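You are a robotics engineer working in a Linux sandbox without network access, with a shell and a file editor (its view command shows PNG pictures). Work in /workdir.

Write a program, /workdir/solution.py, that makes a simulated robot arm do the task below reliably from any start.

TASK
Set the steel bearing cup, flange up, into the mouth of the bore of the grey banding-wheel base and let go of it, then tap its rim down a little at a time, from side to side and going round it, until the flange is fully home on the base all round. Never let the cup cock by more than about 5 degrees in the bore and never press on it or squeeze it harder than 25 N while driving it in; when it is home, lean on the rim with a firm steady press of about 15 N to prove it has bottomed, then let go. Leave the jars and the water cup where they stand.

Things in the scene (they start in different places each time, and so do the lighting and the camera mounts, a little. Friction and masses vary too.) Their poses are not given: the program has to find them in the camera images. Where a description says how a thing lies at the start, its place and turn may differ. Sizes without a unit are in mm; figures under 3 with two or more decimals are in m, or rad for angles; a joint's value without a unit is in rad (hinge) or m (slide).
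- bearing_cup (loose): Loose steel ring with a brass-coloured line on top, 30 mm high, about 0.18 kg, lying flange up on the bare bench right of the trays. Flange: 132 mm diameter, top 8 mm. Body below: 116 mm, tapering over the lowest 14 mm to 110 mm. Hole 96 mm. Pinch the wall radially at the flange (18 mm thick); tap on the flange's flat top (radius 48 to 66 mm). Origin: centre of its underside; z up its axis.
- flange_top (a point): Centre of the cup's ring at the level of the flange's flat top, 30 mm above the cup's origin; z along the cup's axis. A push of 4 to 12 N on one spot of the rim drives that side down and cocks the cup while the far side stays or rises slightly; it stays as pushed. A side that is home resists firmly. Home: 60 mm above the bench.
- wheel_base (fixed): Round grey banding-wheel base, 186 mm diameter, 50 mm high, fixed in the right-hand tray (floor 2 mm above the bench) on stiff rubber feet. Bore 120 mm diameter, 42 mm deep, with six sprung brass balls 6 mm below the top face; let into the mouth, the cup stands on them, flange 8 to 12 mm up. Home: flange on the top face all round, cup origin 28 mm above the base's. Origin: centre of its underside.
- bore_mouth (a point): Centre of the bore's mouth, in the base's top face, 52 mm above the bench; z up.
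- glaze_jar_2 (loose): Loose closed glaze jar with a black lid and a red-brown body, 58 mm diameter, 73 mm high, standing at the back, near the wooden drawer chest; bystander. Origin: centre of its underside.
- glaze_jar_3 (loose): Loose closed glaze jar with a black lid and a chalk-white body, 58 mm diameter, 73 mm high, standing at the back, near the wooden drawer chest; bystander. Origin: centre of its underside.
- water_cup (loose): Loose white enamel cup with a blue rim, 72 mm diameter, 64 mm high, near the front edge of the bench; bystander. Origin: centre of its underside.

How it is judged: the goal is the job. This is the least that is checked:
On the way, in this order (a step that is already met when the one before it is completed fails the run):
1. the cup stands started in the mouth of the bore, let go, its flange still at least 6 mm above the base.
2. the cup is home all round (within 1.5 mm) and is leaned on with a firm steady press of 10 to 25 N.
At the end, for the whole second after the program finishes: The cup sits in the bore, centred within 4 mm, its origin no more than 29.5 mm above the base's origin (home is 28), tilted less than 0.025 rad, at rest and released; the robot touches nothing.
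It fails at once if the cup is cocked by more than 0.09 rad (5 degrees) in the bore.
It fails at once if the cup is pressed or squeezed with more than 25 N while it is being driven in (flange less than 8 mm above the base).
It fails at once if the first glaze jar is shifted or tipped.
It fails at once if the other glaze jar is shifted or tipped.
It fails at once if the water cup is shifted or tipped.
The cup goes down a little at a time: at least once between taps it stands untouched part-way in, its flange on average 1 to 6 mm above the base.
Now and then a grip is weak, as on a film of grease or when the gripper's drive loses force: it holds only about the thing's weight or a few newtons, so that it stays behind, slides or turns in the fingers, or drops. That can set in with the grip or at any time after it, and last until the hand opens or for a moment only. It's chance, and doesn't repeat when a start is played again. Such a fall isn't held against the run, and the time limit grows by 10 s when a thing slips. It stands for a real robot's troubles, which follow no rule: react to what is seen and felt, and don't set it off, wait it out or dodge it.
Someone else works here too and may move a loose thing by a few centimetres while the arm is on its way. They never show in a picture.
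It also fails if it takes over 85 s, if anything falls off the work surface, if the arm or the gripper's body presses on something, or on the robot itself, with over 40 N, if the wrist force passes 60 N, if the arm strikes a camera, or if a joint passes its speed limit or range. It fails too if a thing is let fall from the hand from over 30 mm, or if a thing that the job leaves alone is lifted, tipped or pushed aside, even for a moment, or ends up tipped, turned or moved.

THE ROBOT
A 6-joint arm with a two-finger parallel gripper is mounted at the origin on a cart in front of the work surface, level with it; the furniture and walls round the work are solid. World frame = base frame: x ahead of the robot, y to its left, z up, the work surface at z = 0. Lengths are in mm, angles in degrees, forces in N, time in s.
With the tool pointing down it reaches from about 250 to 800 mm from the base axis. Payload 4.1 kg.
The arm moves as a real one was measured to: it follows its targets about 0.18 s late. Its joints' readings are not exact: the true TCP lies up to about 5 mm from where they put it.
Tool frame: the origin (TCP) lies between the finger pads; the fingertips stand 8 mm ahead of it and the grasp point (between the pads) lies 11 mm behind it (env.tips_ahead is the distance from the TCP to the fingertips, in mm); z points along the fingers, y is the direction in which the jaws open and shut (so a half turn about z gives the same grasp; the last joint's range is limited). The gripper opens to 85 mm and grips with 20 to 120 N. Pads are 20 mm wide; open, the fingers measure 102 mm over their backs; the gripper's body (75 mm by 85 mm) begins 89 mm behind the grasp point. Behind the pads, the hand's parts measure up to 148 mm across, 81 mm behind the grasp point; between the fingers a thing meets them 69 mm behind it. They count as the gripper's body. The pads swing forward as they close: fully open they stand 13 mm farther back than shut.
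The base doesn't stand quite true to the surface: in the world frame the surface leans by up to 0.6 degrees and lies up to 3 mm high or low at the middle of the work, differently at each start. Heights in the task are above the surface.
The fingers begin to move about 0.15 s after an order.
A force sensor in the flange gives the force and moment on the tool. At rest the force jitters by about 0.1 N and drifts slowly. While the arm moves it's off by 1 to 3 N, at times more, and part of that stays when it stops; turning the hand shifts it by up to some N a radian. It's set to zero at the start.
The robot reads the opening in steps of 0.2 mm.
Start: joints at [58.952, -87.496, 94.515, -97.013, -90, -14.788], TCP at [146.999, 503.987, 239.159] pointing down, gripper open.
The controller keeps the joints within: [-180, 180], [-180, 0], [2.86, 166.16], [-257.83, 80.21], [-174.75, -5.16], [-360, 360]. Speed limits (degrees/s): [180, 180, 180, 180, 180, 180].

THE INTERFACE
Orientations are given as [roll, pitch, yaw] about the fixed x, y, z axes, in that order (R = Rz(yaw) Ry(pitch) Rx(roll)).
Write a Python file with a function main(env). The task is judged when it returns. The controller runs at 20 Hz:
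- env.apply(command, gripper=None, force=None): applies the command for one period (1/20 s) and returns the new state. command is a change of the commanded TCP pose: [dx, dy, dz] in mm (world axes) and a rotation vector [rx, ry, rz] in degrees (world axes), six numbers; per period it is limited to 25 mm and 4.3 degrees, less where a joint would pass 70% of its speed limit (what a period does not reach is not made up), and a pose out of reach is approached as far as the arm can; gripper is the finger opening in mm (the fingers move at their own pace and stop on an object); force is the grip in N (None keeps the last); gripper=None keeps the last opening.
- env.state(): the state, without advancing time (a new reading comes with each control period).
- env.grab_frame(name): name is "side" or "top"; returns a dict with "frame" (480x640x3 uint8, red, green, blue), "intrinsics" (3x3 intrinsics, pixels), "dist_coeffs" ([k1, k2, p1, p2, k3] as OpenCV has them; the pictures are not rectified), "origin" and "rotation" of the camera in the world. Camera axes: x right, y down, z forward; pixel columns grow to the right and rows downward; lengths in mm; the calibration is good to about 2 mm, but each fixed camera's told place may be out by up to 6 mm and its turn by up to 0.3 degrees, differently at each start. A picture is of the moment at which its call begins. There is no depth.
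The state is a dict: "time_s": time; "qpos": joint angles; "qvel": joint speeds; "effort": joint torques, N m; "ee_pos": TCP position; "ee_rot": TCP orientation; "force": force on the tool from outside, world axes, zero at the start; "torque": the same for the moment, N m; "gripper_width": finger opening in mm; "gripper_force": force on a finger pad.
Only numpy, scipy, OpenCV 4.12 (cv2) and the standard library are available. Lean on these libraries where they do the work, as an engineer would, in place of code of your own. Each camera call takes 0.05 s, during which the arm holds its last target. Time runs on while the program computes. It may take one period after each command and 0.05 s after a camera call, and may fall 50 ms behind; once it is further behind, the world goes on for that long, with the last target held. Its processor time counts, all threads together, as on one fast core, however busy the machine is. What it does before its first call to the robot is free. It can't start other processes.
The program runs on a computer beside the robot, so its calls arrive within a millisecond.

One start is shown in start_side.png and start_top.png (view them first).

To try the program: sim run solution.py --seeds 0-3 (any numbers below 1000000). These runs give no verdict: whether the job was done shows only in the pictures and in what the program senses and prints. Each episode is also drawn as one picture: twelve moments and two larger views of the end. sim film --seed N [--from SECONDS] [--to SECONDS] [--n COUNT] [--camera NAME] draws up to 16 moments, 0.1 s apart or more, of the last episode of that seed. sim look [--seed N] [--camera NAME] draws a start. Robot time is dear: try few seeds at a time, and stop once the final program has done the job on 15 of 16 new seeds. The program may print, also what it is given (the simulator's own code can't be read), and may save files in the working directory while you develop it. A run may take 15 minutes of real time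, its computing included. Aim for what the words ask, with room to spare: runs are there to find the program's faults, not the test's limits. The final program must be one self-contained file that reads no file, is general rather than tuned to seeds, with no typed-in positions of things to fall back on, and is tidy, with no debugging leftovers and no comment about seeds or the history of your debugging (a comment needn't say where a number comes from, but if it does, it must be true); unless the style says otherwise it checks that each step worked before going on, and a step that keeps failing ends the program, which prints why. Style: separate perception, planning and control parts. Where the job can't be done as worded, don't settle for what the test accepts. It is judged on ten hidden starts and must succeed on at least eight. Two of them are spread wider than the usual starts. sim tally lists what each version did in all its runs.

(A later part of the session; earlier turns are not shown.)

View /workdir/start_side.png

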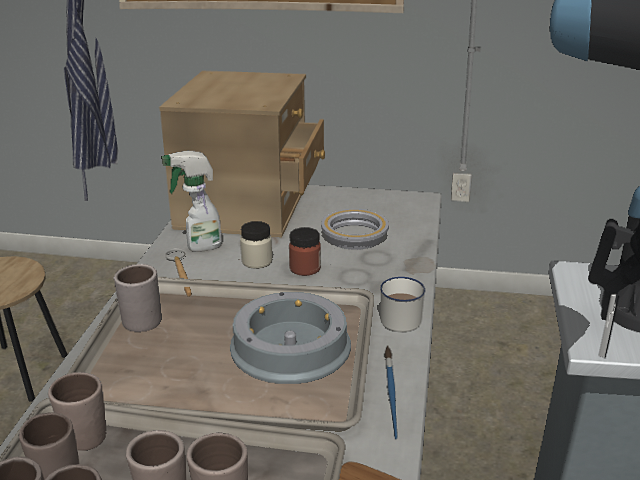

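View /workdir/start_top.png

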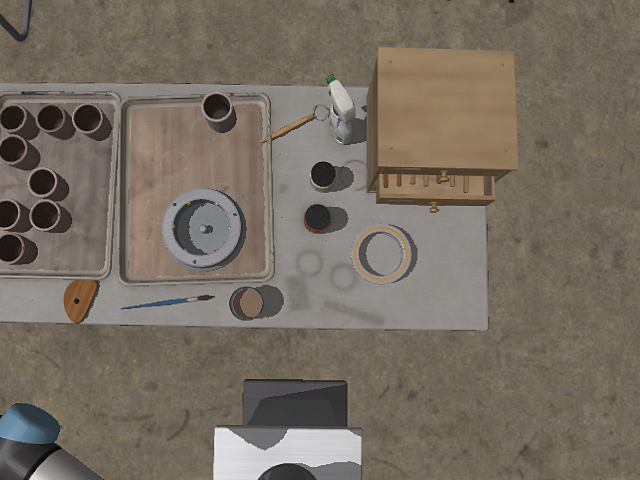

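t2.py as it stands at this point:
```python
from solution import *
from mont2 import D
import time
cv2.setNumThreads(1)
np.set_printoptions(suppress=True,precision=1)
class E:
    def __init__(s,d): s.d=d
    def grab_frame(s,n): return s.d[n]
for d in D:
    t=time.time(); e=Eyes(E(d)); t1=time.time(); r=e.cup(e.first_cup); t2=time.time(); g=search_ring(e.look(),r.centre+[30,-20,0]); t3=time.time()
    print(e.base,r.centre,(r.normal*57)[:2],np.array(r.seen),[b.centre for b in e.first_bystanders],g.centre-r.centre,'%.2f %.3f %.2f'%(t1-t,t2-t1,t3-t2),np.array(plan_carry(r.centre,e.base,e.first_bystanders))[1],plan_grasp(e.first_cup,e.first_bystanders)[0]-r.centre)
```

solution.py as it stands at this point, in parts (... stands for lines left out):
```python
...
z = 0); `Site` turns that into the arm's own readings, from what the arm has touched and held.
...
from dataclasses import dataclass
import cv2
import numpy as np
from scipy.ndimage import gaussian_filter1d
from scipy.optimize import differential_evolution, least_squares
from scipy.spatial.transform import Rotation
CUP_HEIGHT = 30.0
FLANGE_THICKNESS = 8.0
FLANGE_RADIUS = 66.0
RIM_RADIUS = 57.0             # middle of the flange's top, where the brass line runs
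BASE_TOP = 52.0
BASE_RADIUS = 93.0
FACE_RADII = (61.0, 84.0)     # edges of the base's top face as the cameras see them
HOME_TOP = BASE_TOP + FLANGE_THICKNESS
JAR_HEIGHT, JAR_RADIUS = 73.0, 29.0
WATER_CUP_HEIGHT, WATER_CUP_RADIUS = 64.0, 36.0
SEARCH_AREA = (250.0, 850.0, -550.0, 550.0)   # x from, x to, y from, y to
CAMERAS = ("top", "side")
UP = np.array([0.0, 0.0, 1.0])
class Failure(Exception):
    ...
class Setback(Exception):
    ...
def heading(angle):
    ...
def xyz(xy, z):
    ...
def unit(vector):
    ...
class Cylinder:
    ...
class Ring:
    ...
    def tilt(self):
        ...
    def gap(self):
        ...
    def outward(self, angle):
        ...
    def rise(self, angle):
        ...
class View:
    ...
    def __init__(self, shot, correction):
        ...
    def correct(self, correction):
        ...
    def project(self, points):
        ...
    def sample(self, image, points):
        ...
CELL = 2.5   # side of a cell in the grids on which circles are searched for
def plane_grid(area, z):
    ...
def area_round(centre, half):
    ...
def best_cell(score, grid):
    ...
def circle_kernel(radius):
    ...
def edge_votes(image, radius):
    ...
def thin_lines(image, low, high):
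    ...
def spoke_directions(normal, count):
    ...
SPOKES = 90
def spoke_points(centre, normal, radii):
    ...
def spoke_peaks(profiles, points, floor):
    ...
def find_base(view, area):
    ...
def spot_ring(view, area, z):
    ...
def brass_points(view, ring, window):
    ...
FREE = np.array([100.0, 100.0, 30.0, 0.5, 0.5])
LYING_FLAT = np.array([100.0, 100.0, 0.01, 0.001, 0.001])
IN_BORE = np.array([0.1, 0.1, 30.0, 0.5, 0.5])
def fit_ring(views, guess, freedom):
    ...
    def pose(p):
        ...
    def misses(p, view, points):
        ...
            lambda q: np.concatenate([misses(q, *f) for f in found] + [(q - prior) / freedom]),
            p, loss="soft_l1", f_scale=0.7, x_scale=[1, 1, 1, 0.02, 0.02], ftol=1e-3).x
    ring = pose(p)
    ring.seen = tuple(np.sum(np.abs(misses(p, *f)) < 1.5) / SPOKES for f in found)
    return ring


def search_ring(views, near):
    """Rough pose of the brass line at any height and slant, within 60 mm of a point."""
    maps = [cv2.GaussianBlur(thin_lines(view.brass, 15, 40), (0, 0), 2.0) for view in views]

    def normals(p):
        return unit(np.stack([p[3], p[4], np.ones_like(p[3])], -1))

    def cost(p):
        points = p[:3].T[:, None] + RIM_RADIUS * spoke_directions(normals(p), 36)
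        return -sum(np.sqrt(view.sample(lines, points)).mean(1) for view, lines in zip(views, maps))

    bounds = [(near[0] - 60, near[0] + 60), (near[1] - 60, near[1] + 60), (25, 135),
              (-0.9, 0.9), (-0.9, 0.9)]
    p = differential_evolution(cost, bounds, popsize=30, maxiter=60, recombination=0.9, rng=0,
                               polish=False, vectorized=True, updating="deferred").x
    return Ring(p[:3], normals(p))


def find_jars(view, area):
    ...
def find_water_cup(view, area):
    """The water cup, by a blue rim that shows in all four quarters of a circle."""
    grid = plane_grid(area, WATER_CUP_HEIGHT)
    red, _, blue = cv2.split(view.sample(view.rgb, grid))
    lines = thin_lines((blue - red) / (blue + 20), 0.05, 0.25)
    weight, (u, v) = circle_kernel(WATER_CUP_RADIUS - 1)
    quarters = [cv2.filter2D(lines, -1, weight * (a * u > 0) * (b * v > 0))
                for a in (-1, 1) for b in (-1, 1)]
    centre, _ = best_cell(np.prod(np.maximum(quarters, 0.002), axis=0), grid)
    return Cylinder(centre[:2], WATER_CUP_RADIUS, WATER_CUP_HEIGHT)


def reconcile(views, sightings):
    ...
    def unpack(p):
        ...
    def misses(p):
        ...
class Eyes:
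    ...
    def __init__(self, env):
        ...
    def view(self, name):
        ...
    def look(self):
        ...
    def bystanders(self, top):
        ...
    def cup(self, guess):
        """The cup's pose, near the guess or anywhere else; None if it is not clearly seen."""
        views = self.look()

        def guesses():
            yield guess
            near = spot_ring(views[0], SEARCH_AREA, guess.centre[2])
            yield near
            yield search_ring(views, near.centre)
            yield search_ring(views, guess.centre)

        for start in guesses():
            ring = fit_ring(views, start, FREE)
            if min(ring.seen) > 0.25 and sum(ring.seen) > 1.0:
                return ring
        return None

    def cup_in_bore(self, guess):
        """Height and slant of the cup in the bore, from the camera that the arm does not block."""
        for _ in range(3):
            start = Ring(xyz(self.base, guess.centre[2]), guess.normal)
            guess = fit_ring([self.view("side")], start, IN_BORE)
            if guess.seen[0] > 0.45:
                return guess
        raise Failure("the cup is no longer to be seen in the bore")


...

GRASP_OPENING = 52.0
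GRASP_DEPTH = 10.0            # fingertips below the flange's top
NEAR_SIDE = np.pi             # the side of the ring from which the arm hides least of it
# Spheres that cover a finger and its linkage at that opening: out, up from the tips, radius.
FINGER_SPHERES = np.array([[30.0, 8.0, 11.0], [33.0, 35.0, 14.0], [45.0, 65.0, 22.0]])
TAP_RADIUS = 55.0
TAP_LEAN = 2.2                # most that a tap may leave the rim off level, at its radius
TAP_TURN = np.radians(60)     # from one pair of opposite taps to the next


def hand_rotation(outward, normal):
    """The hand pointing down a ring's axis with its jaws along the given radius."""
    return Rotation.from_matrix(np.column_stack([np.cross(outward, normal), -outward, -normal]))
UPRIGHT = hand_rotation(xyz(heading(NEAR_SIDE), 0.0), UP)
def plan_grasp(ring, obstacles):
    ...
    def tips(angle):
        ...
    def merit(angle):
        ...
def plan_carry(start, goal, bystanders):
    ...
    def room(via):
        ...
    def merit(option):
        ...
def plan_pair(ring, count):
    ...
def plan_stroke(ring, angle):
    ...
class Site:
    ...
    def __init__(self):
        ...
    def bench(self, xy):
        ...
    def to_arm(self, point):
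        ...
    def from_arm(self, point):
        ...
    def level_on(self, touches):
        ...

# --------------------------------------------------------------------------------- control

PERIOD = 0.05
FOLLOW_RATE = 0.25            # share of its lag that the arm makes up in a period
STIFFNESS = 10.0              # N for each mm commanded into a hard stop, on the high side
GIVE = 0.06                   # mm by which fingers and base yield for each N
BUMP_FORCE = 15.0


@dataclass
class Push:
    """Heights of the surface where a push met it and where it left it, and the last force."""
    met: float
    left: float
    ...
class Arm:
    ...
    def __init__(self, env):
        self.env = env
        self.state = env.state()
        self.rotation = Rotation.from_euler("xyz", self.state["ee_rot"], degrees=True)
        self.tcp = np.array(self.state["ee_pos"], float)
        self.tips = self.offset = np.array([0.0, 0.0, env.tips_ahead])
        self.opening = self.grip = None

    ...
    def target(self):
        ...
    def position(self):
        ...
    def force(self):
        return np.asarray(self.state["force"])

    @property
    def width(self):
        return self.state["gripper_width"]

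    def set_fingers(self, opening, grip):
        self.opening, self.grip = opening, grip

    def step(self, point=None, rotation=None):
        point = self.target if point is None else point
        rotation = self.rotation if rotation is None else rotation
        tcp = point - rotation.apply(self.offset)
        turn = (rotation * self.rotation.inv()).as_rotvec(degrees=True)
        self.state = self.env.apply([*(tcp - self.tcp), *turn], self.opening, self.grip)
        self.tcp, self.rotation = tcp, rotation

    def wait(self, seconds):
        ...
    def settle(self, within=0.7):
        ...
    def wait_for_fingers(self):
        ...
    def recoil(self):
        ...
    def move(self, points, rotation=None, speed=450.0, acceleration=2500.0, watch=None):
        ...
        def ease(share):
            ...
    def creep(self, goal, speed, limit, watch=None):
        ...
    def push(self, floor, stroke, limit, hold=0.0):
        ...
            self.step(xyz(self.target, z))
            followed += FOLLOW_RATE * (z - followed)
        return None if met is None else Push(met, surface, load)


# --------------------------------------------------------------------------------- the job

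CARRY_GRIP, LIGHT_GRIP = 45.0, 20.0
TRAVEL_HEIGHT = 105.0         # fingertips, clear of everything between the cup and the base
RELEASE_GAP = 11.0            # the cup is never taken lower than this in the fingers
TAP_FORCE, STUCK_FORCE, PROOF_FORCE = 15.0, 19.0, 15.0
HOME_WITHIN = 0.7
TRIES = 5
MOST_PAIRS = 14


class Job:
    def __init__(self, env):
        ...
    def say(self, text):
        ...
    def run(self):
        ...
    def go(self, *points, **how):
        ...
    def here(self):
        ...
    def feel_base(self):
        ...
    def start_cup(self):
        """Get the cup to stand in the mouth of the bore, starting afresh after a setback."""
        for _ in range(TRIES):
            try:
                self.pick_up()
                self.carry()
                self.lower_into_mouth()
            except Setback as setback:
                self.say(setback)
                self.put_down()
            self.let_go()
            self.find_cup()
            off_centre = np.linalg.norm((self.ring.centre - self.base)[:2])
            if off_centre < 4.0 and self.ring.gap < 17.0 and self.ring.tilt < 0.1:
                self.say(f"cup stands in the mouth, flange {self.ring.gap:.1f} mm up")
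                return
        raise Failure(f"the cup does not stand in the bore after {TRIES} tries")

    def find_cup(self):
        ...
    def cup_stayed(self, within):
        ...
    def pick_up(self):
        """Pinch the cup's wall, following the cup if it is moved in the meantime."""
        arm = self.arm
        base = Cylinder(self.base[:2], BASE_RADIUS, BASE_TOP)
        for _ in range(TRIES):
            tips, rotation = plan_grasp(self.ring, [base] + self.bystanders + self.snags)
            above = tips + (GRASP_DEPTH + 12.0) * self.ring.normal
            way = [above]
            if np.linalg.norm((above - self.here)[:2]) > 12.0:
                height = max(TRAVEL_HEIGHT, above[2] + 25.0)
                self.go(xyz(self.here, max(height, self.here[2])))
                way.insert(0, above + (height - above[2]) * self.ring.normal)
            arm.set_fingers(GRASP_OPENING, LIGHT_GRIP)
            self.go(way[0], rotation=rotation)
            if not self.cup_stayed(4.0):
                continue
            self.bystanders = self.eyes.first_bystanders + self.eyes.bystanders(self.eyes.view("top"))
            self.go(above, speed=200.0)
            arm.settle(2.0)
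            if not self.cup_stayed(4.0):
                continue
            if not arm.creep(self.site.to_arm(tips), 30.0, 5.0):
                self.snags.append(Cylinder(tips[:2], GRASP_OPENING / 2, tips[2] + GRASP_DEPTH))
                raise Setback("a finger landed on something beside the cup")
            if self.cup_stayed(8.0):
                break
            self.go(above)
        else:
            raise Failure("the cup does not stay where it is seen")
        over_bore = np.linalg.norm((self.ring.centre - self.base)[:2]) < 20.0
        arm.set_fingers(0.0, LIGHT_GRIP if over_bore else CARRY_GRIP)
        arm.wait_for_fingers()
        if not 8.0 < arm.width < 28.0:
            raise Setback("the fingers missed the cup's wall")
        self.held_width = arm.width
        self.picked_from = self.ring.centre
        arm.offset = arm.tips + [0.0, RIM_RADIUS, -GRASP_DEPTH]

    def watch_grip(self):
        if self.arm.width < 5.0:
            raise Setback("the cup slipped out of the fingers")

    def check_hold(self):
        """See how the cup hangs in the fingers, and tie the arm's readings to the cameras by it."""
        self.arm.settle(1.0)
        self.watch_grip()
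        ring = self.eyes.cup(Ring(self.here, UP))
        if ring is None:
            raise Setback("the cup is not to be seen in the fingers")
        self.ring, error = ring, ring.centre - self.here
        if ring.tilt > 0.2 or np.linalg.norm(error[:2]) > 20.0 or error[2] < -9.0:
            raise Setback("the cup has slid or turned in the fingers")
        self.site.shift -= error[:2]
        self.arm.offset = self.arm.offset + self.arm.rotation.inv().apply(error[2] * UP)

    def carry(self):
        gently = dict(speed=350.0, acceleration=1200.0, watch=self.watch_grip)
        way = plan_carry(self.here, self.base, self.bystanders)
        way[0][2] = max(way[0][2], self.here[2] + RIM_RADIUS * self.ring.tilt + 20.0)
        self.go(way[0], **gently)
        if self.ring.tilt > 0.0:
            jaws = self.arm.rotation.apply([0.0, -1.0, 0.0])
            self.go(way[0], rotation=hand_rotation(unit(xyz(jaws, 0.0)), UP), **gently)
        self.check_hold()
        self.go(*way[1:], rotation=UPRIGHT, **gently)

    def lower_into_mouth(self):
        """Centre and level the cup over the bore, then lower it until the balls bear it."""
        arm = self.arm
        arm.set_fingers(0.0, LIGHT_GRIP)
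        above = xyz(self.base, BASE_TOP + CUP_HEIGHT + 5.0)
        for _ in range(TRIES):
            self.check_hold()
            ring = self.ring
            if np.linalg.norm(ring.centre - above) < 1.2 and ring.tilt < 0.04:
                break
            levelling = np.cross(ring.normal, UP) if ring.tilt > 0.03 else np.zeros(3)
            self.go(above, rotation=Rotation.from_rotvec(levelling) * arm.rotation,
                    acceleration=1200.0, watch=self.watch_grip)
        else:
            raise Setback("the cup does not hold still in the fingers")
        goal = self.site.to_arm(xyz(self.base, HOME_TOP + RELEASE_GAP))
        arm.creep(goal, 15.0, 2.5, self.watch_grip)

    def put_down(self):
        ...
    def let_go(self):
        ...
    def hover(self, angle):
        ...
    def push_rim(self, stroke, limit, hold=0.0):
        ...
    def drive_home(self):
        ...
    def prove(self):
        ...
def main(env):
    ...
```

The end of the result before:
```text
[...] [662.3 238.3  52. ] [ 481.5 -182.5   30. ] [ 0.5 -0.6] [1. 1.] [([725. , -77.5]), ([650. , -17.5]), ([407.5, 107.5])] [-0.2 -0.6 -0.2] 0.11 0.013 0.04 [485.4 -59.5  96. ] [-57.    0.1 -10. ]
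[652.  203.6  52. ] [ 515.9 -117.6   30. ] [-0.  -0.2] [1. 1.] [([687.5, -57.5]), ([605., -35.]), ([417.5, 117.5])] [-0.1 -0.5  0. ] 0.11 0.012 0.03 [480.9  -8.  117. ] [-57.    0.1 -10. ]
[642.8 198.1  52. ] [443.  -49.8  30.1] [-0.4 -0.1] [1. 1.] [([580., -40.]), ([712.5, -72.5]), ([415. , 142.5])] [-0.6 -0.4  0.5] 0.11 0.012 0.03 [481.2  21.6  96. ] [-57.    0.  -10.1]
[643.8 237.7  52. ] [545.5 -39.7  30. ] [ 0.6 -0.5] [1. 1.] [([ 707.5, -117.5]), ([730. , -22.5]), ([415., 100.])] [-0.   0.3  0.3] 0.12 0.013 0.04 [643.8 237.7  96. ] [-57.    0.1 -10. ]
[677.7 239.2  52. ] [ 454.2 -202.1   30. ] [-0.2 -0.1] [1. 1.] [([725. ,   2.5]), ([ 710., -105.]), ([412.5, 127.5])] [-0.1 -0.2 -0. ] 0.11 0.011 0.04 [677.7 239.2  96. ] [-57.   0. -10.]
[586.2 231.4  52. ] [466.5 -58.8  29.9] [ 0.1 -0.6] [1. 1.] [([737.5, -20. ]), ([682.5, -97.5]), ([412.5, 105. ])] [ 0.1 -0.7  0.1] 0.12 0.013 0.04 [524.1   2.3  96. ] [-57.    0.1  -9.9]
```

```bash
cd /workdir; sed -i 's|thin_lines((blue - red) / (blue + 20), 0.05, 0.25)|thin_lines(np.maximum(blue - red, 0) / (blue + 20), 0.03, 0.2)|' solution.py; python3 t2.py | sed 's/array//g' | grep -o '(\[[^(]*\])\]'
cat > hooks.py <<'E'

# ---- dev hooks
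import pickle as _p, os as _os, time as _t
np.set_printoptions(suppress=True,precision=2,linewidth=170)
_main=main; _LOG=[]; _SH=[]
def _wrap(name,extra=None):
    f=getattr(Job,name)
    def g(self,*a,**k):
        try: return f(self,*a,**k)
        finally: self.say('  <%s> %s'%(name,extra(self) if extra else ''))
    setattr(Job,name,g)
_r=lambda s:'ring %s n %s seen %s'%(s.ring.centre-s.base,s.ring.normal[:2]*57,np.array(s.ring.seen))
_wrap('feel_base',lambda s:'slope %s z %.1f'%(s.site.plane[:2]*100,s.site.bench(s.base)))
_wrap('pick_up',lambda s:'w %.1f'%s.arm.width)
_wrap('check_hold',lambda s:_r(s)+' shift %s off %s w %.1f gf %.1f'%(s.site.shift,s.arm.offset,s.arm.width,s.arm.state['gripper_force']))
_wrap('lower_into_mouth',lambda s:'gap %.1f'%(s.here[2]-60))
_wrap('start_cup',_r)
def _fin(s):
    s.ring=s.eyes.cup_in_bore(s.ring); return _r(s)
_wrap('prove',_fin)
class _Env:
    def __init__(s,e): s.e=e; s.tips_ahead=e.tips_ahead
    def state(s): return s.e.state()
    def grab_frame(s,n):
        f=s.e.grab_frame(n); _SH.append((s.e.state()['time_s'],n,f)); return f
    def apply(s,c,g=None,f=None):
        c,g,f=_fault(s,c,g,f)
        st=s.e.apply(c,g,f); _LOG.append((c,g,f,st)); return st
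def _fault(s,c,g,f): return c,g,f
def main(env):
    try: _main(_Env(env))
    finally:
        _os.makedirs('/workdir/logs',exist_ok=True); n=len(_os.listdir('/workdir/logs'))
        fn='/workdir/logs/%d_%d.pkl'%(n,_SH[0][2]['frame'][0].sum()%1000); print(fn); _p.dump((_LOG,_SH),open(fn,'wb'))
E
cat solution.py hooks.py > dev.py; sim run dev.py --seeds 0-2
```

```text
([415. , 137.5])]
([407.5, 132.5])]
([412.5, 132.5])]
([427.5, 100. ])]
([415., 115.])]
([417.5, 140. ])]
([415. ,  77.5])]
([412.5, 112.5])]
([410., 120.])]
([415., 135.])]
([407.5, 107.5])]
([417.5, 117.5])]
([415. , 142.5])]
([415., 100.])]
([412.5, 127.5])]
([412.5, 105. ])]
seed 0: ran (59.03 s, 0.18 s of it while the program computed)
  peaks (forces smoothed over 0.04 s; joint_speed as a share of its limit): {'wrist_N': 16.3, 'joint_speed': 0.36}
  printed:
      6.3 s    <feel_base> slope [0.57 0.61] z 7.9
     10.8 s    <pick_up> w 14.2
     11.7 s    <check_hold> ring [-154.27 -397.42   42.82] n [ 0.59 -0.52] seen [0.63 0.96] shift [2.53 0.27] off [-0.   57.   -0.82] w 14.2 gf 44.9
     14.2 s    <check_hold> ring [ 1.03 -2.6  45.85] n [ 0.8 -0.2] seen [0.53 0.92] shift [1.5  2.87] off [-0.   57.   -2.67] w 14.2 gf 44.9
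     14.7 s    <check_hold> ring [ 0.11  0.42 35.73] n [ 0.84 -0.21] seen [0.54 0.92] shift [1.39 2.44] off [-0.  57.  -3.4] w 14.2 gf 44.9
     16.2 s    <lower_into_mouth> gap 12.9
     17.2 s  cup stands in the mouth, flange 16.5 mm up
     17.2 s    <start_cup> ring [-0.44 -0.61 24.46] n [-0.1   4.74] seen [0.51 0.58]
     20.2 s  tap at   0 deg: 10.7 -> 10.4 mm,  1.3 N, tilt 4.8 deg
     22.3 s  tap at 180 deg: 11.9 -> 11.5 mm,  1.3 N, tilt 5.0 deg
     25.5 s  tap at 240 deg: 11.1 ->  7.2 mm,  1.8 N, tilt 2.8 deg
     27.8 s  tap at  60 deg: 11.9 ->  7.4 mm,  2.4 N, tilt 0.9 deg
     29.7 s  tap at 120 deg:  8.0 ->  6.1 mm,  2.2 N, tilt 1.5 deg
     31.7 s  tap at 300 deg:  9.6 ->  6.4 mm,  2.6 N, tilt 1.4 deg
     33.7 s  tap at 180 deg:  8.0 ->  5.3 mm,  2.5 N, tilt 1.4 deg
     35.8 s  tap at   0 deg:  7.6 ->  4.6 mm,  2.4 N, tilt 1.4 deg
     37.7 s  tap at 240 deg:  6.2 ->  4.4 mm,  2.4 N, tilt 1.8 deg
     39.8 s  tap at  60 deg:  5.9 ->  3.4 mm,  2.8 N, tilt 1.3 deg
     41.7 s  tap at 120 deg:  4.3 ->  2.0 mm,  1.7 N, tilt 1.3 deg
     43.6 s  tap at 300 deg:  4.9 ->  2.0 mm,  2.0 N, tilt 1.4 deg
     46.3 s  tap at 180 deg:  3.3 ->  0.3 mm, 13.4 N, tilt 0.5 deg
     48.6 s  tap at   0 deg:  0.9 ->  0.2 mm, 13.2 N, tilt 0.6 deg
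     50.6 s  tap at  60 deg:  0.4 ->  0.3 mm, 13.5 N, tilt 0.4 deg
     52.8 s  tap at 240 deg:  0.3 ->  0.2 mm, 13.0 N, tilt 0.6 deg
     57.6 s  home: bore 15.0 N with the flange at 0.4 mm
     57.6 s    <prove> ring [0.62 0.03 9.32] n [ 0.14 -0.48] seen [1.]
    /workdir/logs/1_392.pkl
seed 1: ran (56.63 s, 0.17 s of it while the program computed)
  peaks (forces smoothed over 0.04 s; joint_speed as a share of its limit): {'wrist_N': 16.26, 'joint_speed': 0.35}
  printed:
      7.0 s    <feel_base> slope [-0.31  0.1 ] z 2.4
     11.1 s    <pick_up> w 15.6
     12.0 s    <check_hold> ring [-138.99 -247.55   39.74] n [ 2.43 -2.84] seen [0.63 0.96] shift [ 6.17 -7.97] off [-0.   57.    2.26] w 15.0 gf 42.9
     13.7 s    <check_hold> ring [-0.61 -1.99 45.62] n [ 2.61 -2.79] seen [0.6  0.84] shift [ 6.79 -5.98] off [-0.   57.    0.64] w 15.0 gf 42.8
     14.3 s    <check_hold> ring [-0.05  0.44 35.67] n [ 0.34 -0.17] seen [0.71 0.83] shift [ 6.83 -6.42] off [-0.03 57.03 -0.04] w 15.0 gf 42.8
     15.9 s    <lower_into_mouth> gap 11.0
     16.8 s  cup stands in the mouth, flange 16.3 mm up
     16.8 s    <start_cup> ring [ 0.09  0.28 24.32] n [-2.03  5.2 ] seen [0.7 0.5]
     20.1 s  tap at   0 deg: 12.7 -> 11.0 mm,  1.5 N, tilt 1.0 deg
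     22.2 s  tap at 180 deg: 11.2 ->  8.4 mm,  2.4 N, tilt 1.1 deg
     24.2 s  tap at  60 deg: 10.5 ->  7.8 mm,  2.4 N, tilt 1.1 deg
     26.1 s  tap at 240 deg: 10.6 ->  7.6 mm,  2.4 N, tilt 1.0 deg
     28.2 s  tap at 120 deg:  7.8 ->  5.1 mm,  2.9 N, tilt 1.5 deg
     30.0 s  tap at 300 deg:  9.6 ->  6.9 mm,  3.1 N, tilt 1.4 deg
     31.6 s  tap at   0 deg:  7.3 ->  5.8 mm,  3.1 N, tilt 1.7 deg
     33.8 s  tap at 180 deg:  6.6 ->  3.8 mm,  2.4 N, tilt 1.4 deg
     35.9 s  tap at  60 deg:  6.5 ->  3.1 mm,  2.4 N, tilt 1.1 deg
     37.8 s  tap at 240 deg:  5.6 ->  2.7 mm,  1.7 N, tilt 0.9 deg
     40.4 s  tap at 120 deg:  1.8 ->  0.4 mm, 13.1 N, tilt 0.5 deg
     42.0 s  tap at 300 deg:  3.6 ->  1.1 mm,  1.4 N, tilt 1.1 deg
     44.2 s  tap at 180 deg:  0.8 ->  0.4 mm, 13.1 N, tilt 1.0 deg
     46.4 s  tap at   0 deg:  0.4 ->  0.3 mm, 13.1 N, tilt 1.2 deg
     48.4 s  tap at  60 deg:  0.4 ->  0.3 mm, 13.1 N, tilt 1.0 deg
     50.4 s  tap at 240 deg:  0.5 ->  0.4 mm, 13.0 N, tilt 1.3 deg
     55.2 s  home: bore 15.0 N with the flange at 0.4 mm
     55.2 s    <prove> ring [0.58 0.01 9.02] n [ 0.7  -0.94] seen [0.99]
    /workdir/logs/2_868.pkl
seed 2: ran (56.08 s, 0.18 s of it while the program computed)
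  peaks (forces smoothed over 0.04 s; joint_speed as a share of its limit): {'wrist_N': 16.03, 'joint_speed': 0.35}; upsets: ['bearing_cup was moved 19 mm at 8.1 s']
  printed:
      6.7 s    <feel_base> slope [0.7  0.93] z 5.0
     11.9 s    <pick_up> w 14.2
     12.8 s    <check_hold> ring [-213.27 -410.05   42.83] n [ 0.2  -0.31] seen [0.69 0.97] shift [-2.85  0.79] off [-0.   57.   -0.83] w 14.2 gf 44.3
     15.4 s    <check_hold> ring [ 0.46 -3.43 46.77] n [0.39 0.14] seen [0.54 0.93] shift [-3.31  4.22] off [-0.   57.   -3.59] w 14.2 gf 44.3
     16.0 s    <check_hold> ring [ 0.26  0.3  35.68] n [0.39 0.11] seen [0.54 0.92] shift [-3.57  3.92] off [-0.   57.   -4.28] w 14.2 gf 44.3
     17.5 s    <lower_into_mouth> gap 12.3
     18.5 s  cup stands in the mouth, flange 12.5 mm up
     18.5 s    <start_cup> ring [-0.14  0.53 20.5 ] n [0.22 0.07] seen [0.51 0.96]
     20.9 s  tap at 180 deg: 11.6 ->  9.4 mm,  2.7 N, tilt 1.3 deg
     23.1 s  tap at   0 deg: 11.1 ->  7.9 mm,  2.4 N, tilt 1.2 deg
     25.0 s  tap at 240 deg: 10.0 ->  7.6 mm,  2.9 N, tilt 1.4 deg
     27.2 s  tap at  60 deg:  9.2 ->  6.1 mm,  2.9 N, tilt 1.3 deg
     29.1 s  tap at 300 deg:  7.9 ->  6.2 mm,  2.8 N, tilt 1.3 deg
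     31.2 s  tap at 120 deg:  7.7 ->  4.8 mm,  2.7 N, tilt 1.3 deg
     33.1 s  tap at   0 deg:  5.9 ->  4.3 mm,  3.0 N, tilt 1.9 deg
     35.2 s  tap at 180 deg:  7.2 ->  4.1 mm,  2.3 N, tilt 1.1 deg
     36.9 s  tap at 240 deg:  5.1 ->  3.0 mm,  2.5 N, tilt 1.4 deg
     39.0 s  tap at  60 deg:  4.0 ->  1.2 mm,  2.1 N, tilt 1.2 deg
     41.1 s  tap at 300 deg:  3.5 ->  0.6 mm,  3.5 N, tilt 0.5 deg
     43.5 s  tap at 120 deg:  1.1 ->  0.2 mm, 13.2 N, tilt 0.3 deg
     45.6 s  tap at   0 deg:  0.4 ->  0.2 mm, 13.1 N, tilt 0.2 deg
     47.6 s  tap at 180 deg:  0.5 ->  0.4 mm, 13.0 N, tilt 0.5 deg
     49.8 s  tap at  60 deg:  0.4 ->  0.2 mm, 13.1 N, tilt 0.2 deg
     54.7 s  home: bore 15.0 N with the flange at 0.4 mm
     54.7 s    <prove> ring [0.26 0.03 9.35] n [-0.26 -0.25] seen [1.]
    /workdir/logs/0_840.pkl
seed 0 drawn, picture: /workdir/pics/film_20_0.png
seed 1 drawn, picture: /workdir/pics/film_20_1.png
seed 2 drawn, picture: /workdir/pics/film_20_2.png
3 run
```

```bash
cd /workdir; python3 - <<'E'
s=open('solution.py').read()
def R(a,b):
    global s
    assert s.count(a)==1,(a,s.count(a)); s=s.replace(a,b)
R('''        for start in guesses():
            ring = fit_ring(views, start, FREE)
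            if min(ring.seen) > 0.25 and sum(ring.seen) > 1.0:
                return ring
        return None
''','''        ring = best_fit(views, guesses(), FREE)
        return ring if min(ring.seen) > 0.25 and sum(ring.seen) > 1.0 else None
''')
R('''        for _ in range(3):
            start = Ring(xyz(self.base, guess.centre[2]), guess.normal)
            guess = fit_ring([self.view("side")], start, IN_BORE)
            if guess.seen[0] > 0.45:
                return guess
        raise Failure("the cup is no longer to be seen in the bore")
''','''        heights = [guess.centre[2], *(HOME_TOP + np.arange(0.0, 13.0, 4.0))]
        ring = best_fit([self.view("side")], (Ring(xyz(self.base, z), UP) for z in heights), IN_BORE)
        if ring.seen[0] < 0.5:
            raise Failure("the cup is no longer to be seen in the bore")
        return ring
''')
R('''def search_ring(views, near):''','''def best_fit(views, guesses, freedom):
    """The first fit that explains nearly all of the line in some view, else the fullest one."""
    rings = []
    for guess in guesses:
        rings.append(fit_ring(views, guess, freedom))
        if max(rings[-1].seen) > 0.8 and min(rings[-1].seen) > 0.35:
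            break
    return max(rings, key=lambda ring: sum(ring.seen))


def search_ring(views, near):''')
R('CARRY_GRIP, LIGHT_GRIP = 45.0, 20.0','GRIP = 22.0                   # below the 25 N that the cup may be squeezed with in the bore')
R('''        over_bore = np.linalg.norm((self.ring.centre - self.base)[:2]) < 20.0
        arm.set_fingers(0.0, LIGHT_GRIP if over_bore else CARRY_GRIP)
''','''        arm.opening = 0.0
''')
R('''        arm = self.arm
        arm.set_fingers(0.0, LIGHT_GRIP)
        above''','''        arm = self.arm
        above''')
import re
s=re.sub(r'set_fingers\((.*), LIGHT_GRIP\)',r'opening = \1',s)
R('''    def set_fingers(self, opening, grip):
        self.opening, self.grip = opening, grip

''','')
R('self.opening = self.grip = None','self.opening = None')
R('self.opening, self.grip)','self.opening, GRIP)')
g='GRIP = 22.0                   # below the 25 N that the cup may be squeezed with in the bore\n'
R(g,''); R('BUMP_FORCE = 15.0\n','BUMP_FORCE = 15.0\n'+g)
R('''        arm.creep(goal, 15.0, 2.5, self.watch_grip)
''','''        arm.creep(goal, 15.0, 2.5, self.watch_grip)
        self.ring = Ring(self.here, UP)
''')
R('HOME_WITHIN = 0.7','HOME_WITHIN = 1.0')
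R('TAP_LEAN = 2.2 ','TAP_LEAN = 2.0 ')
open('solution.py','w').write(s)
E
cat solution.py hooks.py > dev.py; sim run dev.py --seeds 1,3,11,12
```

```text
seed 1: ran (56.33 s, 0.33 s of it while the program computed)
  peaks (forces smoothed over 0.04 s; joint_speed as a share of its limit): {'wrist_N': 16.27, 'joint_speed': 0.35}
  printed:
      7.0 s    <feel_base> slope [-0.32  0.07] z 2.4
     11.1 s    <pick_up> w 17.9
     12.0 s    <check_hold> ring [-138.93 -246.77   38.13] n [ 4.   -5.15] seen [0.63 0.96] shift [ 6.12 -8.75] off [-0.   57.    3.87] w 16.7 gf 21.6
     13.7 s    <check_hold> ring [-0.57 -1.99 45.46] n [ 4.28 -5.04] seen [0.61 0.82] shift [ 6.68 -6.76] off [-0.   57.    2.41] w 16.7 gf 21.6
     14.3 s    <check_hold> ring [-0.08  0.65 35.69] n [ 0.35 -0.42] seen [0.74 0.76] shift [ 6.76 -7.41] off [-0.06 57.05  1.72] w 16.7 gf 21.5
     16.1 s    <lower_into_mouth> gap 11.8
     16.9 s  cup stands in the mouth, flange 12.8 mm up
     16.9 s    <start_cup> ring [ 0.56  0.96 20.78] n [-0.41  0.2 ] seen [0.72 0.84]
     19.8 s  tap at   0 deg: 11.2 ->  9.0 mm,  1.5 N, tilt 2.6 deg
     22.1 s  tap at 180 deg: 12.6 ->  8.5 mm,  2.7 N, tilt 0.9 deg
     24.1 s  tap at  60 deg:  9.8 ->  7.2 mm,  2.4 N, tilt 1.1 deg
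     25.9 s  tap at 240 deg: 10.1 ->  7.4 mm,  2.4 N, tilt 1.1 deg
     28.0 s  tap at 120 deg:  7.6 ->  4.8 mm,  3.0 N, tilt 1.1 deg
     29.8 s  tap at 300 deg:  9.0 ->  6.5 mm,  2.9 N, tilt 1.2 deg
     31.6 s  tap at 180 deg:  5.6 ->  4.1 mm,  2.6 N, tilt 1.7 deg
     33.5 s  tap at   0 deg:  7.6 ->  5.1 mm,  2.5 N, tilt 1.5 deg
     35.4 s  tap at  60 deg:  5.5 ->  3.5 mm,  2.8 N, tilt 1.4 deg
     37.2 s  tap at 240 deg:  5.7 ->  3.6 mm,  3.0 N, tilt 1.4 deg
     39.4 s  tap at 120 deg:  3.9 ->  0.8 mm,  4.2 N, tilt 0.7 deg
     41.1 s  tap at 300 deg:  4.4 ->  2.0 mm,  2.3 N, tilt 0.8 deg
     43.4 s  tap at 180 deg:  0.7 ->  0.3 mm, 13.0 N, tilt 0.8 deg
     46.0 s  tap at   0 deg:  1.8 ->  0.3 mm, 13.3 N, tilt 1.3 deg
     48.1 s  tap at  60 deg:  0.4 ->  0.3 mm, 13.2 N, tilt 1.1 deg
     50.1 s  tap at 240 deg:  0.4 ->  0.4 mm, 13.2 N, tilt 1.3 deg
     54.9 s  home: bore 15.0 N with the flange at 0.4 mm
     54.9 s    <prove> ring [0.63 0.01 9.08] n [ 0.69 -0.96] seen [0.99]
    /workdir/logs/5_868.pkl
seed 3: ran (53.84 s, 0.19 s of it while the program computed)
  peaks (forces smoothed over 0.04 s; joint_speed as a share of its limit): {'wrist_N': 15.76, 'joint_speed': 0.34}; upsets: ['bearing_cup was moved 25 mm at 2.9 s']
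  printed:
      6.8 s    <feel_base> slope [1.53 0.64] z 1.9
     11.6 s    <pick_up> w 16.7
     12.5 s    <check_hold> ring [-157.76 -273.22   42.68] n [0.15 0.01] seen [0.71 0.97] shift [ 1.92 -0.68] off [-0.   57.   -0.68] w 16.7 gf 23.8
     14.6 s    <check_hold> ring [ 0.17 -2.33 46.93] n [0.34 0.25] seen [0.68 0.93] shift [1.75 1.65] off [-0.   57.   -3.61] w 16.7 gf 23.8
     15.1 s    <check_hold> ring [ 0.07  0.31 35.84] n [0.42 0.22] seen [0.69 0.92] shift [1.68 1.34] off [-0.   57.   -4.44] w 16.7 gf 23.8
     16.6 s    <lower_into_mouth> gap 12.8
     17.5 s  cup stands in the mouth, flange 12.8 mm up
     17.5 s    <start_cup> ring [ 0.19  1.15 20.81] n [0.05 0.21] seen [0.67 0.96]
     19.8 s  tap at 180 deg: 11.6 ->  9.9 mm,  1.7 N, tilt 1.4 deg
     22.0 s  tap at   0 deg: 11.2 ->  8.0 mm,  2.4 N, tilt 0.7 deg
     23.8 s  tap at 240 deg: 10.0 ->  8.0 mm,  2.0 N, tilt 1.3 deg
     25.9 s  tap at  60 deg:  9.0 ->  6.2 mm,  2.6 N, tilt 0.9 deg
     27.6 s  tap at 120 deg:  7.4 ->  5.8 mm,  1.7 N, tilt 1.4 deg
     29.7 s  tap at 300 deg:  8.0 ->  5.0 mm,  2.6 N, tilt 1.0 deg
     31.5 s  tap at 180 deg:  7.3 ->  4.7 mm,  1.6 N, tilt 1.1 deg
     33.6 s  tap at   0 deg:  5.2 ->  2.5 mm,  2.0 N, tilt 1.0 deg
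     35.4 s  tap at 240 deg:  4.5 ->  2.9 mm,  2.2 N, tilt 1.4 deg
     37.5 s  tap at  60 deg:  3.8 ->  1.1 mm,  2.6 N, tilt 1.1 deg
     39.2 s  tap at 120 deg:  2.6 ->  0.5 mm,  2.3 N, tilt 0.7 deg
     41.5 s  tap at 300 deg:  1.6 ->  0.3 mm, 13.5 N, tilt 0.6 deg
     43.5 s  tap at   0 deg:  0.2 ->  0.1 mm, 13.4 N, tilt 0.4 deg
     45.5 s  tap at 180 deg:  0.4 ->  0.3 mm, 13.5 N, tilt 0.7 deg
     47.7 s  tap at  60 deg:  0.3 ->  0.1 mm, 13.2 N, tilt 0.5 deg
     52.4 s  home: bore 14.9 N with the flange at 0.4 mm
     52.4 s    <prove> ring [0.62 0.02 9.22] n [-0.58 -0.2 ] seen [1.]
    /workdir/logs/3_876.pkl
seed 11: ran (66.12 s, 0.37 s of it while the program computed)
  peaks (forces smoothed over 0.04 s; joint_speed as a share of its limit): {'wrist_N': 16.16, 'joint_speed': 0.4}
  printed:
      7.1 s    <feel_base> slope [ 0.92 -0.21] z 0.2
     19.3 s    <pick_up> w 16.5
     20.3 s    <check_hold> ring [-137.7  -319.43   62.87] n [ 1.05 -0.74] seen [0.6  0.96] shift [ 1.57 -1.72] off [ 0.   57.    0.13] w 16.4 gf 19.6
     22.6 s    <check_hold> ring [-0.65 -2.38 65.78] n [ 1.25 -0.5 ] seen [0.6  0.92] shift [2.22 0.66] off [ 0.   57.   -0.65] w 16.4 gf 19.5
     23.4 s    <check_hold> ring [-0.    0.36 35.91] n [ 1.33 -0.59] seen [0.6  0.92] shift [2.23 0.3 ] off [ 0.   57.   -1.56] w 16.4 gf 19.6
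     24.9 s    <lower_into_mouth> gap 11.0
     25.8 s  cup stands in the mouth, flange 11.9 mm up
     25.8 s    <start_cup> ring [ 0.66  1.36 19.93] n [ 0.56 -0.4 ] seen [0.54 0.96]
     28.1 s  tap at 180 deg: 12.4 -> 10.0 mm,  1.4 N, tilt 1.1 deg
     29.9 s  tap at   0 deg: 11.7 ->  8.9 mm,  2.3 N, tilt 0.9 deg
     31.4 s  tap at 240 deg: 10.3 ->  8.7 mm,  2.6 N, tilt 1.5 deg
     33.2 s  tap at  60 deg: 10.1 ->  7.5 mm,  3.0 N, tilt 1.3 deg
     34.7 s  tap at 120 deg:  8.7 ->  7.3 mm,  2.2 N, tilt 1.4 deg
     36.4 s  tap at 300 deg:  9.4 ->  7.1 mm,  2.5 N, tilt 1.2 deg
     38.1 s  tap at 180 deg:  8.8 ->  6.2 mm,  2.9 N, tilt 1.3 deg
     40.0 s  tap at   0 deg:  8.0 ->  5.3 mm,  2.5 N, tilt 1.2 deg
     41.5 s  tap at 240 deg:  6.8 ->  5.5 mm,  2.2 N, tilt 1.6 deg
     43.2 s  tap at  60 deg:  7.0 ->  4.5 mm,  2.2 N, tilt 1.6 deg
     44.8 s  tap at 120 deg:  6.2 ->  4.5 mm,  2.7 N, tilt 1.4 deg
     46.4 s  tap at 300 deg:  5.8 ->  3.9 mm,  2.5 N, tilt 1.4 deg
     48.1 s  tap at 180 deg:  6.1 ->  3.2 mm,  2.4 N, tilt 0.9 deg
     49.9 s  tap at   0 deg:  4.1 ->  1.7 mm,  1.6 N, tilt 0.9 deg
     51.4 s  tap at 240 deg:  2.8 ->  1.3 mm,  1.8 N, tilt 1.7 deg
     53.3 s  tap at  60 deg:  2.8 ->  0.4 mm,  4.8 N, tilt 0.4 deg
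     55.1 s  tap at 120 deg:  0.8 ->  0.3 mm, 13.2 N, tilt 0.2 deg
     57.0 s  tap at 300 deg:  0.4 ->  0.2 mm, 13.0 N, tilt 0.5 deg
     58.8 s  tap at   0 deg:  0.4 ->  0.3 mm, 13.2 N, tilt 0.3 deg
     60.5 s  tap at 180 deg:  0.5 ->  0.4 mm, 13.2 N, tilt 0.3 deg
     64.7 s  home: bore 14.9 N with the flange at 0.4 mm
     64.7 s    <prove> ring [0.94 0.02 7.67] n [-0.09 -0.24] seen [1.]
    /workdir/logs/6_38.pkl
seed 12: ran (53.13 s, 0.17 s of it while the program computed)
  peaks (forces smoothed over 0.04 s; joint_speed as a share of its limit): {'wrist_N': 15.56, 'joint_speed': 0.34}
  printed:
      6.6 s    <feel_base> slope [ 1.33 -0.62] z 4.1
     10.9 s    <pick_up> w 16.5
     11.8 s    <check_hold> ring [-202.07 -242.26   42.22] n [ 0.75 -0.97] seen [0.7  0.97] shift [ 2.2  -5.61] off [-0.   57.   -0.22] w 16.4 gf 20.9
     13.9 s    <check_hold> ring [-0.46 -2.36 45.44] n [ 0.94 -0.78] seen [0.61 0.93] shift [ 2.66 -3.25] off [-0.   57.   -1.66] w 16.4 gf 20.8
     14.5 s    <check_hold> ring [ 0.15  0.17 35.67] n [ 0.96 -0.78] seen [0.6  0.93] shift [ 2.51 -3.42] off [-0.   57.   -2.34] w 16.4 gf 20.8
     16.0 s    <lower_into_mouth> gap 11.0
     16.9 s  cup stands in the mouth, flange 12.3 mm up
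     16.9 s    <start_cup> ring [ 0.17  0.9  20.32] n [-0.09 -0.12] seen [0.62 0.97]
     19.6 s  tap at   0 deg: 10.7 ->  8.9 mm,  2.0 N, tilt 1.0 deg
     21.6 s  tap at 180 deg: 11.5 ->  8.9 mm,  2.6 N, tilt 1.0 deg
     23.5 s  tap at  60 deg:  9.6 ->  7.2 mm,  2.7 N, tilt 1.1 deg
     25.4 s  tap at 240 deg:  9.2 ->  6.7 mm,  1.7 N, tilt 1.0 deg
     27.2 s  tap at 120 deg:  7.6 ->  6.0 mm,  2.6 N, tilt 1.4 deg
     29.2 s  tap at 300 deg:  7.5 ->  4.9 mm,  2.7 N, tilt 1.1 deg
     31.0 s  tap at   0 deg:  5.6 ->  3.9 mm,  2.7 N, tilt 1.3 deg
     32.9 s  tap at 180 deg:  6.4 ->  4.0 mm,  2.2 N, tilt 1.2 deg
     34.9 s  tap at  60 deg:  5.1 ->  2.2 mm,  2.0 N, tilt 0.8 deg
     36.8 s  tap at 240 deg:  4.1 ->  1.6 mm,  2.3 N, tilt 0.9 deg
     38.6 s  tap at 120 deg:  2.8 ->  0.8 mm,  2.4 N, tilt 1.3 deg
     41.0 s  tap at 300 deg:  1.9 -> -0.0 mm, 13.3 N, tilt 0.5 deg
     42.9 s  tap at   0 deg:  0.2 ->  0.1 mm, 13.1 N, tilt 0.3 deg
     44.9 s  tap at 180 deg:  0.4 ->  0.3 mm, 13.3 N, tilt 0.5 deg
     46.9 s  tap at  60 deg:  0.3 ->  0.3 mm, 13.4 N, tilt 0.2 deg
     51.7 s  home: bore 15.0 N with the flange at 0.4 mm
     51.7 s    <prove> ring [0.28 0.02 8.98] n [-0.43 -0.19] seen [1.]
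    /workdir/logs/4_204.pkl
seed 1 drawn, picture: /workdir/pics/film_24_1.png
seed 3 drawn, picture: /workdir/pics/film_24_3.png
seed 11 drawn, picture: /workdir/pics/film_24_11.png
seed 12 drawn, picture: /workdir/pics/film_24_12.png
4 run
```

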